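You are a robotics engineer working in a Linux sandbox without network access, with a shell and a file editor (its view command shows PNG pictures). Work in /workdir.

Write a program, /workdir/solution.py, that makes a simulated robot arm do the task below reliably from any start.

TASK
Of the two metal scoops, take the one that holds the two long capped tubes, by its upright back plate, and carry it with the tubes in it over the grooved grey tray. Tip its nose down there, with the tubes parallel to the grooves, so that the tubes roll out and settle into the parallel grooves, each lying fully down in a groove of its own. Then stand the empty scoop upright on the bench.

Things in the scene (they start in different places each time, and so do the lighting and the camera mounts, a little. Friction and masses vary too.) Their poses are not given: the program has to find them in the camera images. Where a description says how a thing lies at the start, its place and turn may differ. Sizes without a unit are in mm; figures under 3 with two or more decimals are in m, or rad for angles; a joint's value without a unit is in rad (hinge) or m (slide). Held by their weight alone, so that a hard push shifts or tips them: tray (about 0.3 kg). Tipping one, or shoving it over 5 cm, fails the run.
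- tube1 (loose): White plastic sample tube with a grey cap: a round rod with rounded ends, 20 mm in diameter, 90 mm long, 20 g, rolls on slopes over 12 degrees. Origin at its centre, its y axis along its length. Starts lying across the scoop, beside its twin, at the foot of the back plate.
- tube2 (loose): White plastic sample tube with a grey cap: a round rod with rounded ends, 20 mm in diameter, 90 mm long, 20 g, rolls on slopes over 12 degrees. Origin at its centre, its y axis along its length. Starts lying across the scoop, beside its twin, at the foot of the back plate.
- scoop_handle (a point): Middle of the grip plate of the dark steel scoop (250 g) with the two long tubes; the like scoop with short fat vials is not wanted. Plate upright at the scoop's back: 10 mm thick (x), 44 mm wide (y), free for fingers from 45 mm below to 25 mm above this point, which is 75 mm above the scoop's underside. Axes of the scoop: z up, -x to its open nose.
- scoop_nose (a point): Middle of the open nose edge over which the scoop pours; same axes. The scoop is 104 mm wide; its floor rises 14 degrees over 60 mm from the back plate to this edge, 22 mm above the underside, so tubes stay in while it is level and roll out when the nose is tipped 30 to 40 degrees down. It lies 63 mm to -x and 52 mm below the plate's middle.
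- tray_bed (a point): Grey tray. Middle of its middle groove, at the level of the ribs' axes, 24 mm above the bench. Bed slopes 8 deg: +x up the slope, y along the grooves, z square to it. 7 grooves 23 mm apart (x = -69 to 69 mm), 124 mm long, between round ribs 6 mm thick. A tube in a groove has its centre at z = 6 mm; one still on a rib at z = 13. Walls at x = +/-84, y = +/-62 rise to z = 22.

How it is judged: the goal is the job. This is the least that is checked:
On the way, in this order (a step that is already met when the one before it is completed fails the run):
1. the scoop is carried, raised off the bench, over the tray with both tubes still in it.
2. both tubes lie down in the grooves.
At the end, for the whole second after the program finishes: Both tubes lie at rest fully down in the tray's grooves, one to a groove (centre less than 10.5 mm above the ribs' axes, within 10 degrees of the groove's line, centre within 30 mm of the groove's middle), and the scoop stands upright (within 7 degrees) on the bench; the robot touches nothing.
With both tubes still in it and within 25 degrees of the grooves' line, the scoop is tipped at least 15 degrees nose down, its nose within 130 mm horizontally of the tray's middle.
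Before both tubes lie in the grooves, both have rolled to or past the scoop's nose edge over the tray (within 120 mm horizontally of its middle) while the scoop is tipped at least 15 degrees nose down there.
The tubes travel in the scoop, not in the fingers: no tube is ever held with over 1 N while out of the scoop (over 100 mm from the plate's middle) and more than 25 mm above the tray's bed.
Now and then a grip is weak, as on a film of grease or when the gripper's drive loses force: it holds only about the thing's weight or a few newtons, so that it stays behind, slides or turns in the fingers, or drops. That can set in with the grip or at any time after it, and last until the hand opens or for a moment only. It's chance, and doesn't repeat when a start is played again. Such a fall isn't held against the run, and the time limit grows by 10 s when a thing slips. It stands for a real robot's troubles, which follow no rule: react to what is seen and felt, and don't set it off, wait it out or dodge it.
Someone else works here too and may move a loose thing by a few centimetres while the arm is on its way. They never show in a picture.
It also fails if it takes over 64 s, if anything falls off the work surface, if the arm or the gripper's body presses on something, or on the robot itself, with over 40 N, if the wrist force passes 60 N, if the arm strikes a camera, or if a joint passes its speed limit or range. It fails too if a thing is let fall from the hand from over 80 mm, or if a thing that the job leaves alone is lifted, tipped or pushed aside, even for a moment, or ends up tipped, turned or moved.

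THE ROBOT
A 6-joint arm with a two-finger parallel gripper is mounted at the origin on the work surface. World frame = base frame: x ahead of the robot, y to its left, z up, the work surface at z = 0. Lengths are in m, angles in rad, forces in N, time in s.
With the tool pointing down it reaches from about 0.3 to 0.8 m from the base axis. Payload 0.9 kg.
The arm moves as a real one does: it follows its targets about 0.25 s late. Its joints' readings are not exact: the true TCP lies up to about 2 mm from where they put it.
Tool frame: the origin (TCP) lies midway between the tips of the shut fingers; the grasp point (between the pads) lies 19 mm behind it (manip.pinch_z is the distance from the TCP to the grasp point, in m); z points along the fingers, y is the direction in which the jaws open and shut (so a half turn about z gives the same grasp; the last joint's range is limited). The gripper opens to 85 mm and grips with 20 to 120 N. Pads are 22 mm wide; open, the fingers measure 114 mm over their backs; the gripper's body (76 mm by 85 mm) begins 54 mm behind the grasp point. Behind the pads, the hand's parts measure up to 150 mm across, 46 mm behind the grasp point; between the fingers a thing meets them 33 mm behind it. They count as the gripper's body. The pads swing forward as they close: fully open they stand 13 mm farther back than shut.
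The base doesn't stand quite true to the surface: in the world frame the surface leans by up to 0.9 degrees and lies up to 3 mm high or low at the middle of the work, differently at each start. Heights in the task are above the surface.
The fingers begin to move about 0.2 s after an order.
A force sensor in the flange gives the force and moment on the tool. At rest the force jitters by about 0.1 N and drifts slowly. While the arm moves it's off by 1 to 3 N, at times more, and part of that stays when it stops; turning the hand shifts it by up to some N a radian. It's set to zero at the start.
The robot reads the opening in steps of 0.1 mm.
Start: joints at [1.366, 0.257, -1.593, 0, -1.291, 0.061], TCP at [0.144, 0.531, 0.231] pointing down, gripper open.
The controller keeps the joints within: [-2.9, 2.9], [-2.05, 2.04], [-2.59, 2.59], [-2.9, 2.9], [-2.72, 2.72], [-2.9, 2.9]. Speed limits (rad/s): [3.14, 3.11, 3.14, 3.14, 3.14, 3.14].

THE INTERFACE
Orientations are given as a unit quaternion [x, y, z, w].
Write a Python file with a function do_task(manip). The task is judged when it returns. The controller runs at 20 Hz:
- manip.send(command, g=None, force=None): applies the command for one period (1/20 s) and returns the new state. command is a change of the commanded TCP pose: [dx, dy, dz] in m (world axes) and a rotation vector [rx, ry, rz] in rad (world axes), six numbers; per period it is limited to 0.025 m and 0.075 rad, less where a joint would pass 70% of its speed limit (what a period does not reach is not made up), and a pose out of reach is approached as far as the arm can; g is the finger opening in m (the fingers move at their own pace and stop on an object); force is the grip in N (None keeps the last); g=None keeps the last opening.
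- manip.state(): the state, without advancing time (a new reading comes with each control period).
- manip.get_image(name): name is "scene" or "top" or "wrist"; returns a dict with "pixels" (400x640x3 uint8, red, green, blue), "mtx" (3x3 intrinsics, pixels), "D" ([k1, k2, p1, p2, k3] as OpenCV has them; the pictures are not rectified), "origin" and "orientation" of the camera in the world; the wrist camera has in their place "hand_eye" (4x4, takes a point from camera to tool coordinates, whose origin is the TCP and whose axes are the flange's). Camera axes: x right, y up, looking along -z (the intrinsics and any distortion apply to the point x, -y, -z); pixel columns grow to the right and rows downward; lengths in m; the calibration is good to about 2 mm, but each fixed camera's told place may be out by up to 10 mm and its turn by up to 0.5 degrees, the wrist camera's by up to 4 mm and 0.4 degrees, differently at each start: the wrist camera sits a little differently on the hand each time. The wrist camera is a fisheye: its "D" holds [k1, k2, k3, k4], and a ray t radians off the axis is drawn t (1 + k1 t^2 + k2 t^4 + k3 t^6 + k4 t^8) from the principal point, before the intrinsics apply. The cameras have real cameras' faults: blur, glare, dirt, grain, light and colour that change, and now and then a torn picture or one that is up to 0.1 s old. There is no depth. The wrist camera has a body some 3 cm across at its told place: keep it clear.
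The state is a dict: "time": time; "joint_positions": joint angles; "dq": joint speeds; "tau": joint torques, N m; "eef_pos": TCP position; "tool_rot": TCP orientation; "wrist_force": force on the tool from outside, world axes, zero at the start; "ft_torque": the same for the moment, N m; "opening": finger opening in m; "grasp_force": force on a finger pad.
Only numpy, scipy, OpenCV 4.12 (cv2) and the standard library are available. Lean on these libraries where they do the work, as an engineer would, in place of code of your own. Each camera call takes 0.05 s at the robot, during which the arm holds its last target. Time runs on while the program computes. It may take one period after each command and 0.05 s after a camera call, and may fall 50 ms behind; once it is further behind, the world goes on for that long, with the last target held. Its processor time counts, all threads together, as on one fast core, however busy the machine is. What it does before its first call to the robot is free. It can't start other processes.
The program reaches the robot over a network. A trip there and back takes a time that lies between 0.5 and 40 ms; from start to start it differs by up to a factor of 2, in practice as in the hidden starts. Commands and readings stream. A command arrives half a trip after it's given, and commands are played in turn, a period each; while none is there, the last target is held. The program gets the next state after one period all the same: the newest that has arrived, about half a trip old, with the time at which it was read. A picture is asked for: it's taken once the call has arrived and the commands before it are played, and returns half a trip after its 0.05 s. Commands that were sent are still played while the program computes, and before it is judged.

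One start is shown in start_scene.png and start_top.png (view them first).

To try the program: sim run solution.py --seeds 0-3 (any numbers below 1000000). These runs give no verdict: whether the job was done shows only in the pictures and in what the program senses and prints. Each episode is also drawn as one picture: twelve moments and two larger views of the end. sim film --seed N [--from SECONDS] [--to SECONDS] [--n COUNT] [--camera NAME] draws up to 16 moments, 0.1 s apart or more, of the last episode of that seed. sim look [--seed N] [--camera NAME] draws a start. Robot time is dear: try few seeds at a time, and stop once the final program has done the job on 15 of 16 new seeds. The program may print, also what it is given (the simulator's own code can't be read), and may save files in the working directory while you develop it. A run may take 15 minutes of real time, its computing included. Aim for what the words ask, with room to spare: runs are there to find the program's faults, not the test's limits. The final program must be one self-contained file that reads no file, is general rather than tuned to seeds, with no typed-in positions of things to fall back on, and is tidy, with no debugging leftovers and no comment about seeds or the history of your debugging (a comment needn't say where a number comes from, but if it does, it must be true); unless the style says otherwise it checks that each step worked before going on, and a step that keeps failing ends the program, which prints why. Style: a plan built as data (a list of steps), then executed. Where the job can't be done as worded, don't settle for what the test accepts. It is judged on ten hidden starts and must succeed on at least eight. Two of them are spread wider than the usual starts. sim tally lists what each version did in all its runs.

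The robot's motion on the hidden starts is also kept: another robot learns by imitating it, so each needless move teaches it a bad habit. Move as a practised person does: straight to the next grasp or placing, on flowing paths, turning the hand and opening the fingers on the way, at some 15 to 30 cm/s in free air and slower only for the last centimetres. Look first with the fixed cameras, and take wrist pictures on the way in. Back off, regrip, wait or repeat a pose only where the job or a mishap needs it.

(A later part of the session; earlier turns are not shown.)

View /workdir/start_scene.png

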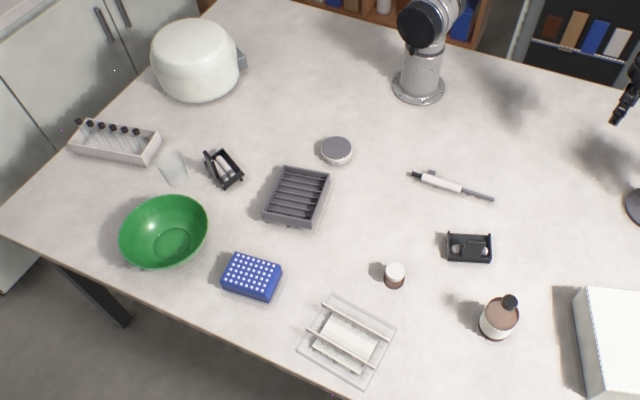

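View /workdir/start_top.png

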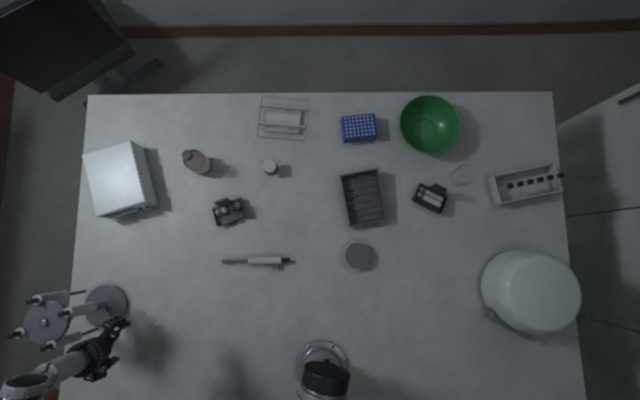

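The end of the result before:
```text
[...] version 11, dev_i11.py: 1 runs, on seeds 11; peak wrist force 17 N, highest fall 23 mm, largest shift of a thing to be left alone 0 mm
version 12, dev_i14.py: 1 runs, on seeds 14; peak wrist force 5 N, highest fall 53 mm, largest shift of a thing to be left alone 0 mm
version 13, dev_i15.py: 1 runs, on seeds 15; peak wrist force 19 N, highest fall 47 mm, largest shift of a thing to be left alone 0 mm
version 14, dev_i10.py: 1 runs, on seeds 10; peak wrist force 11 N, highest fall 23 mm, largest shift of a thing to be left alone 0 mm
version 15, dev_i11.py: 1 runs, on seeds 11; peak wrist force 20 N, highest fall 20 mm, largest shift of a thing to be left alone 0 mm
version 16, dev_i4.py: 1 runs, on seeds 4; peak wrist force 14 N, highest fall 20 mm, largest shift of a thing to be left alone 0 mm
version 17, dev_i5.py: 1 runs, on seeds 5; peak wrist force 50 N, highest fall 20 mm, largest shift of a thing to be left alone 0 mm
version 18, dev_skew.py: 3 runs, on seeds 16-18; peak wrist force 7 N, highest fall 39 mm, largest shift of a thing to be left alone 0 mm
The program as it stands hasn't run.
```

```bash
cd /workdir && sed -n 350,760p src.py
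```

```bash
cd /workdir && cat wrap.py tubes.py; diff dev.py dev_skew.py | head -80
```

```text
    ray = view.eye - T[:3, 3]
    for rise in spread(0.01, 0.005):
        _, P = search(view, shape, pose(ray * rise / ray[2]) @ T, square(0.007, 0.001), NO_TURN, 200)
        fits.append(refine(view, shape, P, expected, doubt))
    return fits


def locate_fallen(view, T, span, floor):
    """Find the scoop within span of below pose T: upright on the bench, or leaning on a floor this high."""
    upright = best_of(locate(view, SCOOP, level(T, 0), level(T, 0), STANDING, span, 40))
    if upright.share > 0.88:
        return upright
    trials = []
    for roll, pitch in np.radians(grid(spread(20, 10), np.arange(-35, 15, 7))):
        height = floor + 0.052 * abs(np.sin(roll)) + 0.056 * max(-np.sin(pitch), 0)
        leaning = level(T, height) @ pose(rotvec=(roll, pitch, 0))
        trials.append(search(view, SCOOP, leaning, square(span, 0.003), yaws(24, 8)))
    trials.sort(key=lambda trial: -trial[0])
    fits = [best_of(locate(view, SCOOP, P, P, FALLEN, 0.01, 5)) for _, P in trials[:8]]
    return best_of([upright] + [refine(view, SCOOP, fit.pose, fit.pose, FALLEN, (3, 2, 2)) for fit in fits])


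def plate_top_shift(view, held, shifts):
    """The shift of the held scoop, out of a row of them, that puts the near edge of the plate's top
    on its glint. The view is in the tool frame. None if no edge stands out."""
    edge = apply(held, grid(spread(0.003, 0.0005), [0.022 * np.sign(held[0, 1])], [0.1]))
    uv = view.project(edge + shifts[:, None])
    above, on, below = (sample(view.grey, uv + [0, k]).mean(1) for k in (-1.5, 0, 1.5))
    sharpness = np.abs(on - above) + np.abs(on - below)
    if sharpness.max() < 6 * np.percentile(sharpness, 65):
        return None
    peak = (sharpness > 0.6 * sharpness.max()) & (norm(shifts - shifts[sharpness.argmax()], axis=1) < 0.004)
    return np.average(shifts[peak], axis=0, weights=sharpness[peak])


def tubes_in(view, scoop):
    """How clearly a long tube lies in the scoop's front place, which short vials leave bare."""
    lines = apply(scoop, grid(np.linspace(-0.048, -0.022, 27), np.linspace(-0.03, 0.03, 13), [0.027]))
    profile = np.log(sample(view.grey, view.project(lines).reshape(27, 13, 2)) + 0.1).mean(1)
    return float(max(profile[k] - (profile[k - 12] + profile[k + 10]) / 2 for k in range(12, 17)))


def ribs_in(view, tray):
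    """How clearly the stripes in the tray run along its grooves, from -1 to 1."""
    bed = cv2.GaussianBlur(view.flattened(tray @ pose((-0.07, -0.045, 0)), (47, 31), 0.003), (3, 3), 0)
    across, along = np.abs(np.diff(bed, axis=1)).mean(), np.abs(np.diff(bed, axis=0)).mean()
    return (across - along) / (across + along + 1e-6)


def two_grooves_filled(view, tray):
    """Whether two grooves are white over a tube's width and most of its length, and nothing else is."""
    x, y = spread(0.082, 0.001), spread(0.054, 0.003)
    points = apply(tray, grid(x, y, [0.006]))
    grey = (sample(view.grey, view.project(points)[None])[0] * view.sees(points)).reshape(len(x), len(y))
    grey = np.log(grey + 0.1)
    whiteness = []
    for middle in GROOVES:
        darkest = np.percentile(grey[np.abs(x - middle) < 0.0065], 10, axis=0)
        whiteness.append(np.percentile(np.lib.stride_tricks.sliding_window_view(darkest, 17), 15, axis=1).max())
    order = np.argsort(whiteness)
    third, second, first = np.take(whiteness, order[-3:])
    elsewhere = np.abs(x[:, None] - GROOVES[order[-2:]]).min(1) > 0.012
    stray = cv2.erode(grey, np.ones((9, 5), np.uint8))[elsewhere].max()
    print("grooves", np.round(whiteness, 2), "stray %.2f margin %.2f" % (first - stray, second - third))  # DBG
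    return second - third > max(0.15, 0.7 * (first - second)) and stray < first - 0.08


class Sighting:
    """The running estimate of where a thing stands, from wrist pictures taken on the move."""

    PICTURE_AGE = 0.04

    def __init__(self, shape, T, doubt=STANDING):
        self.shape, self.pose, self.expected, self.doubt = shape, T, T, doubt
        self.pictures, self.seen_at, self.seen_from = [], -np.inf, None

    def chosen(self, height):
        """From each picture's rival fits the best, given that the thing is at this height."""
        def merit(fit):
            return fit.score - 0.2 * min(abs(fit.pose[2, 3] - height) / 0.005, 1) ** 2

        return [best_of((merit(fit), fit) for fit in fits) for fits in self.pictures]

    def update(self, view, time, **wider):
        """Take in a picture. True if it shows the thing."""
        fits = locate(view, self.shape, self.pose, self.expected, self.doubt, **wider)
        print("%.2f %s %.2f %.2f v%.2f" % (time, "scoop" if self.shape is SCOOP else "tray", *best_of(fits)[:2], norm(view.velocity)), fmt(best_of(fits).pose), "tool", fmt(view.base))  # DBG
        if best_of(fits).share < 0.7:
            return False
        self.pictures = self.pictures[-5:] + [fits]
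        heights = [best_of(fits).pose[2, 3] for fits in self.pictures]
        agreed = max(map(self.chosen, heights), key=lambda chosen: sum(merit for merit, _ in chosen))
        change, speed = difference(self.pose, agreed[-1][1].pose), norm(view.velocity[:2])
        # A late picture shows the thing too far ahead along the hand's way.
        way = view.velocity[:2] / (speed + 1e-9)
        change[:2] -= way * np.clip(change[:2] @ way, 0, speed * self.PICTURE_AGE)
        self.pose = displaced(self.pose, change)
        self.pose[2, 3] = np.median([fit.pose[2, 3] for _, fit in agreed[-4:]])
        print("      ->", fmt(self.pose))  # DBG
        self.seen_at, self.seen_from = time, view.base
        return True


# ---------------------------------------------------------------- the first look

CELL, WORK_CORNER, WORK_CELLS, REACH = 0.004, (0.15, -0.65), (190, 325), (0.28, 0.82)
Find = namedtuple("Find", "score pose top_pose")


def plan_kernels(patches, margin=16):
    """Matched filters for a thing on a light bench, seen from above at each heading.
    patches are (x limits, y limits, grey) in mm, the first of them the thing's outline."""
    (x0, x1), (_, y1), _ = patches[0]
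    axis = spread(np.hypot(max(-x0, x1) + margin, y1 + margin) * MM, CELL)
    fine, size = (axis[:, None] + CELL * np.array([-1, 0, 1]) / 3).ravel() / MM, (len(axis), len(axis))
    kernels = []
    for turn in yaws(90, 10):
        x, y = np.moveaxis(np.dstack(np.meshgrid(fine, fine)) @ pose(rotvec=turn)[:2, :2], 2, 0)
        picture = np.ones(x.shape)
        for xs, ys, grey in patches:
            picture[(x > xs[0]) & (x < xs[1]) & (y > ys[0]) & (y < ys[1])] = grey
        mask = (x > x0 - margin) & (x < x1 + margin) & (np.abs(y) < y1 + margin)
        picture, mask = (cv2.resize(np.float32(a), size, interpolation=cv2.INTER_AREA) for a in (picture, mask))
        kernel = (picture - np.average(picture, weights=mask)) * mask
        kernels.append(kernel / np.abs(kernel).sum())
    return kernels


SCOOP_KERNELS = plan_kernels([((-66, 5), (-52, 52), 0.1), ((-40, -7), (-42, 42), 0.4)])
TRAY_KERNELS = plan_kernels([((-89, 89), (-66, 66), 0.4)])


def likely_places(view, kernels, count):
    flat = np.log(view.flattened(pose((*WORK_CORNER, 0.025)), WORK_CELLS, CELL) + 0.1)
    likeness = np.max([cv2.filter2D(flat, -1, kernel) for kernel in kernels], axis=0)
    x, y = np.meshgrid(*(corner + CELL * np.arange(n) for corner, n in zip(WORK_CORNER, WORK_CELLS)))
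    likeness[(np.hypot(x, y) < REACH[0]) | (np.hypot(x, y) > REACH[1])] = -np.inf
    for _ in range(count):
        at = np.unravel_index(likeness.argmax(), likeness.shape)
        likeness[np.hypot(x - x[at], y - y[at]) < 0.08] = -np.inf
        yield pose((x[at], y[at], 0))


def spot(views, shape, kernels, count, rest=np.eye(4), texture=lambda view, T: 0):
    """Things of this shape on the bench, their x axes pointing away from the robot, best first."""
    places, found, shifts = [], [], square(0.039, 0.003)
    for view in views:
        places += [T for T in likely_places(view, kernels, count) if all(apart(T, P) > 0.04 for P in places)]
    for T in places:
        trials = []
        for turn in yaws(81, 9):
            scores, poses = zip(*(search(view, shape, T @ rest, shifts, [turn], 60) for view in views))
            trials.append((np.mean(scores) + 0.3 * np.mean(list(map(texture, views, poses))), poses))
        score, poses = best_of(trials)
        top, scene = (refine(view, shape, P, P, SEEN_FROM_AFAR).pose for view, P in zip(views, poses))
        found.append(Find(score, displaced(top, difference(top, scene) / 2), top))
    found.sort(key=lambda find: -find.score)
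    return [f for k, f in enumerate(found) if all(apart(f.pose, g.pose) > 0.06 for g in found[:k])]


# ---------------------------------------------------------------- the arm

PERIOD = 0.05
GRIP_FORCE = 40
LINKS = np.array([(0, 0, 0.2706), (0, 0.0084, 0), (0, 0, 0.4097), (0, 0.0042, 0.4628), (0, -0.0459, 0), (0, 0, 0)])
AXES = np.array([(0, 0, 1), (0, 1, 0), (0, -1, 0), (0, 0, 1), (0, -1, 0), (0, 0, 1)], float)
WRIST_TO_TCP = pose((0, 0, 0.3078), (0, 0, np.pi))
JOINT_LIMITS = np.array([2.9, 2.04, 2.59, 2.9, 2.72, 2.9])


def joint_step(q, target):
    """The change of the joint angles q that, to first order, brings the TCP to the target."""
    T, origins, axes = np.eye(4), [], []
    for link, axis, angle in zip(LINKS, AXES, q):
        T = T @ pose(link, axis * angle)
        origins.append(T[:3, 3])
        axes.append(T[:3, :3] @ axis)
    T = T @ WRIST_TO_TCP
    J = np.vstack([np.cross(axes, T[:3, 3] - np.array(origins)).T, np.transpose(axes)])
    return np.linalg.lstsq(J, difference(T, target), rcond=1e-3)[0]


def joints_for(target):
    """Joint angles that put the TCP at a downward pose, without regard to their limits."""
    bearing = np.arctan2(target[1, 3], target[0, 3])
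    q = np.array([bearing, 0.4, -1.6, 0, -1.1, (bearing - heading(target) + np.pi) % (2 * np.pi) - np.pi])
    for _ in range(10):
        q = q + np.clip(joint_step(q, target), -0.4, 0.4)
    return q


class Arm:
    """Leads the TCP along straight legs, whose corners and ends a moving average rounds off."""

    LAG = 0.25
    WEIGHTS = np.hanning(12)[1:-1] / np.hanning(12).sum()

    def __init__(self, manip):
        self.manip, self.state, self.opening = manip, manip.state(), None
        self.commanded, self.joints = self.tool, np.array(self.state["joint_positions"])
        self.forces = deque([self.state["wrist_force"]], maxlen=14)
        self.stop_at(self.tool)

    @property
    def tool(self):
        return pose_from_quat(self.state["eef_pos"], self.state["tool_rot"])

    @property
    def time(self):
        return self.state["time"]

    def stop_at(self, T):
        self.lead = T
        self.trail = deque([T] * len(self.WEIGHTS), maxlen=len(self.WEIGHTS))

    def advance(self, target, speed, spin):
        """Move the leading pose on by one period. True once it is at the target."""
        d = difference(self.lead, target)
        periods = max(norm(d[:3]) / speed, norm(d[3:]) / spin) / PERIOD
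        self.lead = displaced(self.lead, d / max(periods, 1))
        self.trail.append(self.lead)
        return periods <= 1

    def send(self):
        """Command one period, within the controller's limits so that all of it is played."""
        smooth = displaced(self.lead, self.WEIGHTS @ [difference(self.lead, T) for T in self.trail])
        d, dq = difference(self.commanded, smooth), joint_step(self.joints, smooth)
        excess = max(1, norm(d[:3]) / 0.0245, norm(d[3:]) / 0.073, np.abs(dq).max() / 0.09)
        joints = self.joints + dq / excess
        if (np.abs(joints) > JOINT_LIMITS - 0.01).any():
            self.stop_at(self.commanded)
            raise Failed("a joint would pass its limit")
        self.commanded, self.joints = displaced(self.commanded, d / excess), joints
        self.state = self.manip.send(d / excess, self.opening, GRIP_FORCE)
        self.forces.append(self.state["wrist_force"])

    def felt(self):
        """The wrist force over what it was shortly before, since the sensor's zero wanders."""
        return self.forces[-1] - np.median(self.forces, axis=0)

    def speed(self):
        return norm((self.commanded - self.tool)[:3, 3]) / self.LAG

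    def behind(self):
        d = difference(self.tool, self.lead)
        return norm(d[:3]) + 0.08 * norm(d[3:])

    def picture(self):
        """A wrist picture, placed where the hand was when it was asked for."""
        asked_at, asked_when = self.tool, self.time
        image = self.manip.get_image("wrist")
        self.state = self.manip.state()
        view = View(image, self.state["opening"])
        view.place(asked_at, (self.tool - asked_at)[:3, 3] / max(self.time - asked_when, PERIOD))
        return view


# ---------------------------------------------------------------- the job

OPEN = 0.042            # finger opening around the plate
GRIP_HEIGHT = 0.073     # of the pads' middle above the scoop's underside
CARRY_HEIGHT = 0.075    # of the scoop's underside; clears the tray's high wall
BUMP, TOUCH = 14, 5     # N

# Scoop poses over the tray: the nose's x and z in the bed's frame (mm), and degrees nose down.
ABOVE, ENTERING, LOW = (-16, 76, 0), (-20, 56, 6), (-20, 34, 11)
# Drawing the nose back while the tubes roll off lays the second one behind the first.
TIPPED, POURED, STEEP = (-20, 31, 19), (26, 29, 31), (30, 29, 42)
# The foot sweeps just above seated tubes, and so meets only one that rides high.
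COMB_FROM, COMB_TO = (30, 39, 25), (-60, 39, 25)
LEAVING = (20, 72, 18)

DOWN = pose(rotvec=(np.pi, 0, 0))
# How the scoop can move between the pads, in the tool frame.
SLIDES = grid([0], [0], np.arange(-0.005, 0.046, 0.0005))
SIDEWAYS = grid(spread(0.04, 0.001), spread(0.006, 0.001), [0])
SHIFTS = grid(spread(0.02, 0.002), [0], spread(0.04, 0.002))
SWINGS = grid([0], np.radians(spread(16, 8)), [0])


class Job:
    def __init__(self, manip):
        self.manip, self.arm = manip, Arm(manip)
        self.scoop = self.tray = None
        self.other_scoops = []      # seen from afar, in case the first holds the wrong things
        self.held = None            # the scoop's pose in the tool frame, while it is gripped
        self.gauge = None           # that pose as it was gripped, lined up with the plate's top edge
        self.last_felt = None       # the scoop's pose when the pads last felt it,
        self.last_speed = 0.0       # and its speed then
        self.home = None            # where the scoop stood when it was first taken
        self.first_grip = True      # it still sits in the fingers as it did there
        self.weak = self.poured = self.seated = self.standing = False
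        self.clearance = 0.0        # added over the tray after a bump, in mm
        self.last_picture, self.odd_pictures = -np.inf, 0

    # -- moving

    def move(self, target, speed, spin=0.9, look=None, near=np.inf, until=None, patience=2.0, bump=BUMP):
        """Head for target(), which may change on the way. Within near of it, pass wrist pictures to
        look. At its end wait for until(), if given, and return whether that came true."""
        arm, deadline = self.arm, np.inf
        while True:
            shoot = look and arm.time - self.last_picture > 0.16 and apart(target(), arm.tool) < near
            for _ in range(2 if shoot else 1):      # a picture takes a period too
                arrived = arm.advance(target(), speed, spin)
            arm.send()
            self.feel(bump)
            if shoot:
                view, self.last_picture = arm.picture(), arm.time
                look(view)
            if arrived:
                if until is None or until():
                    return True
                deadline = min(deadline, arm.time + patience)
            if arm.time > deadline:
                return False

    def stay(self, until, **how):
        at = self.arm.lead
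        return self.move(lambda: at, 0.1, until=until, **how)

    def settle(self, within, **how):
        return self.stay(lambda: self.arm.behind() < within, **how)

    def in_line(self, target, sighting, within):
        """A test that the hand is straight above its target, and that a picture from there agrees."""
        return lambda: (self.arm.time - sighting.seen_at < 0.45 and apart(self.arm.tool, target()) < within
                        and apart(sighting.seen_from, target()) < 2 * within)

    def holding(self, scoop):
        return lambda: scoop @ inv(self.held)

    def over_tray(self, x, z, tilt):
        nose = np.array([x, 0, z + self.clearance]) * MM
        return self.tray.pose @ pose(nose, (0, np.radians(TRAY_SLOPE - tilt), 0)) @ pose(-NOSE)

    def pouring(self, place):
        return lambda: self.over_tray(*place) @ inv(self.held)

    def at_tray(self):
        return apart(self.arm.tool, self.tray.pose) < 0.11

    # -- feeling and watching

    def feel(self, bump):
        arm = self.arm
        felt, opening, squeeze = arm.felt(), arm.state["opening"], arm.state["grasp_force"]
        if (felt[2] if bump == TOUCH else norm(felt)) > bump:
            arm.stop_at(arm.tool)
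            raise Bumped("the wrist felt %.0f N" % norm(felt))
        if self.held is None:
            return
        if opening < 0.006:
            self.held = None
            arm.stop_at(arm.commanded)
            raise Slipped("the scoop has left the fingers")
        if squeeze > 0.5:
            self.last_felt, self.last_speed = arm.tool @ self.held, arm.speed()
        if squeeze < 0.75 * GRIP_FORCE:
            self.first_grip = False
        if squeeze < GRIP_FORCE / 4 and not self.weak:
            self.weak = True
            arm.stop_at(arm.commanded)
            raise Slipped("the grip has gone weak")

    def fit_held(self, view, T, doubt, shifts, turns):
        """Fit the scoop near T, in a view in the tool frame, and search for it if it is not there."""
        fit = refine(view, SCOOP, T, T, doubt, (3, 2))
        if fit.share < 0.75:
            _, T = search(view, SCOOP, T, shifts, turns, 160)
            other = refine(view, SCOOP, T, T, doubt, (3, 2))
            if other.share > fit.share + 0.15:
                return other
        return fit

    def set_gauge(self, view):
        offset = plate_top_shift(view, self.held, grid(spread(0.007, 0.0002), [0], [0]))
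        self.gauge = None if offset is None else pose(offset) @ self.held

    def held_now(self, view):
        """The scoop's pose in the tool frame as this picture has it, or None if it does not show."""
        placed, sure = (view.base, view.velocity), 0.87 if self.at_tray() else 0.78
        view.place(np.eye(4))
        slide = None
        if self.gauge is not None:
            slid = self.held[2, 3] - self.gauge[2, 3]
            slide = plate_top_shift(view, self.gauge, SLIDES[SLIDES[:, 2] > slid - 0.02])
        if slide is None:
            fit = self.fit_held(view, self.held, IN_HAND, SHIFTS, SWINGS)
            T = fit.pose if fit.share > sure else None
            if self.gauge is None and T is not None and norm(difference(self.held, T)[:3]) < 0.004:
                self.set_gauge(view)
        else:
            T = self.held.copy()
            T[2, 3] = self.gauge[2, 3] + slide[2]
            fit = self.fit_held(view, T, IN_HAND * [1, 1, 0.05, 1, 1, 1], SHIFTS[SHIFTS[:, 2] == 0], SWINGS)
            T = fit.pose if fit.share > sure else T
        print("%.2f held %.2f" % (self.arm.time, fit.share), slide is not None, None if T is None else np.round(difference(self.held, T) / MM, 1), self.arm.state["opening"], round(self.arm.state["grasp_force"]), np.round(self.arm.state["wrist_force"], 1), "tilt %.1f" % lean(placed[0] @ self.held))  # DBG
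        view.blank(SCOOP, self.held if T is None else T)
        view.place(*placed)
        return T

    def watch_grip(self, view):
        T = self.held_now(view)
        if T is None:
            return
        d = difference(self.held, T)
        self.odd_pictures = self.odd_pictures + 1 if abs(d[2]) > 0.008 or abs(d[4]) > 0.08 else 0
        if self.odd_pictures >= 2 or d[2] > 0.014:
            self.held, self.odd_pictures, self.first_grip = T, 0, False
            self.arm.stop_at(self.arm.commanded)
```

```text

import pickle as _p, time as _t
_inner = do_task
class _Proxy:
    def __init__(s, m): s.m, s.log, s.pinch_z = m, [], m.pinch_z
    def state(s): return s.m.state()
    def send(s, c, g=None, force=None):
        r = s.m.send(c, g, force); s.log.append(('send', np.array(c), g, r)); return r
    def get_image(s, n):
        a = s.m.state(); r = s.m.get_image(n); s.log.append(('image', n, r, a, s.m.state())); return r
def do_task(manip):
    p = _Proxy(manip)
    try: _inner(p)
    finally:
        for n in ('top', 'scene'): p.get_image(n)
        f='/workdir/data/r_%d.pkl' % _t.time_ns(); _p.dump([e for i, e in enumerate(p.log) if e[0] == 'send' or i < 380 or i > len(p.log) - 40], open(f, 'wb')); print('LOG', f)
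def fmt(T):
    return "(%.1f %.1f %.1f | %.1f %.1f %.1f)" % (*T[:3, 3] / MM, *Rotation.from_matrix(T[:3, :3]).as_euler("xyz", degrees=True))
import sys
from show import *
from scipy.spatial.transform import Rotation as R
import re
txt=open(sys.argv[1]).read();out=[]
for seed,body in re.findall(r'seed (\d+): (.*?)(?=\nseed )',txt,re.S):
    m=re.search(r'LOG (\S+)',body)
    if not m: continue
    log=pickle.load(open(m[1],'rb'));W=[e for e in log if e[0]=='image' and e[1]=='wrist']
    tl=[np.degrees(np.arccos(-R.from_quat(e[3]['tool_rot']).as_matrix()[2,2])) for e in W];k=[i for i,t in enumerate(tl) if t>27] or [len(W)-1]
    e=W[k[-1]];x=90 if R.from_quat(e[3]['tool_rot']).as_matrix()[0,1]>0 else 330
    nm=lambda im:(255*(im/max(np.percentile(im,97),1)).clip(0,1)**.7).astype(np.uint8)
    a=nm(e[2]['pixels'][100:320,x:x+240,::-1]);cv2.putText(a,seed,(5,18),0,.6,(0,0,255),2)
    b=nm(W[-1][2]['pixels'][100:320,250:410,::-1]);c=nm(cv2.resize(log[-1][2]['pixels'][130:260,240:382,::-1],(240,220),interpolation=cv2.INTER_CUBIC))
    out.append(np.hstack([a,b,c]))
out+=[out[0]*0]*(-len(out)%3)
cv2.imwrite('pics/o.png',np.vstack([np.hstack(out[i:i+3]) for i in range(0,len(out),3)]))
12a13
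> SKEW = [True]
400,404c401,402
<     """Whether two grooves are white over a tube's width and most of its length, and nothing else is."""
<     x, y = spread(0.082, 0.001), spread(0.054, 0.003)
<     points = apply(tray, grid(x, y, [0.006]))
<     grey = (sample(view.grey, view.project(points)[None])[0] * view.sees(points)).reshape(len(x), len(y))
<     grey = np.log(grey + 0.1)
---
>     """Whether two grooves, and only two, are white over a tube's width and most of its length."""
>     across, along = spread(0.006, 0.001), spread(0.045, 0.003)
406,414c404,412
<     for middle in GROOVES:
<         darkest = np.percentile(grey[np.abs(x - middle) < 0.0065], 10, axis=0)
<         whiteness.append(np.percentile(np.lib.stride_tricks.sliding_window_view(darkest, 17), 15, axis=1).max())
<     order = np.argsort(whiteness)
<     third, second, first = np.take(whiteness, order[-3:])
<     elsewhere = np.abs(x[:, None] - GROOVES[order[-2:]]).min(1) > 0.012
<     stray = cv2.erode(grey, np.ones((9, 5), np.uint8))[elsewhere].max()
<     print("grooves", np.round(whiteness, 2), "stray %.2f margin %.2f" % (first - stray, second - third))  # DBG
<     return second - third > max(0.15, 0.7 * (first - second)) and stray < first - 0.08
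---
>     for x in GROOVES:
>         points = apply(tray, grid(x + across, along, [0.006]))
>         grey = sample(view.grey, view.project(points)[None])[0] * view.sees(points)
>         darkest = np.percentile(grey.reshape(len(across), -1), 10, axis=0)
>         stretches = np.lib.stride_tricks.sliding_window_view(darkest, 17)
>         whiteness.append(np.log(np.percentile(stretches, 15, axis=1).max() + 0.1))
>     third, second, first = np.sort(whiteness)[-3:]
>     print("grooves", np.round(whiteness, 2))  # DBG
>     return second - third > max(0.15, 0.7 * (first - second))
683a682
>         if SKEW[0] and tilt > 10: return self.tray.pose @ pose(nose + [0, 0, .028], (0, 0, np.radians(32))) @ pose(rotvec=(0, np.radians(TRAY_SLOPE - tilt), 0)) @ pose(-NOSE)
878a878,881
>         SKEW[0] = False
>         self.move(self.pouring((30, 57, 31)), 0.1, 0.6)
>         self.move(self.pouring(COMB_FROM), 0.1, 0.6)
>         self.settle(0.002)
```

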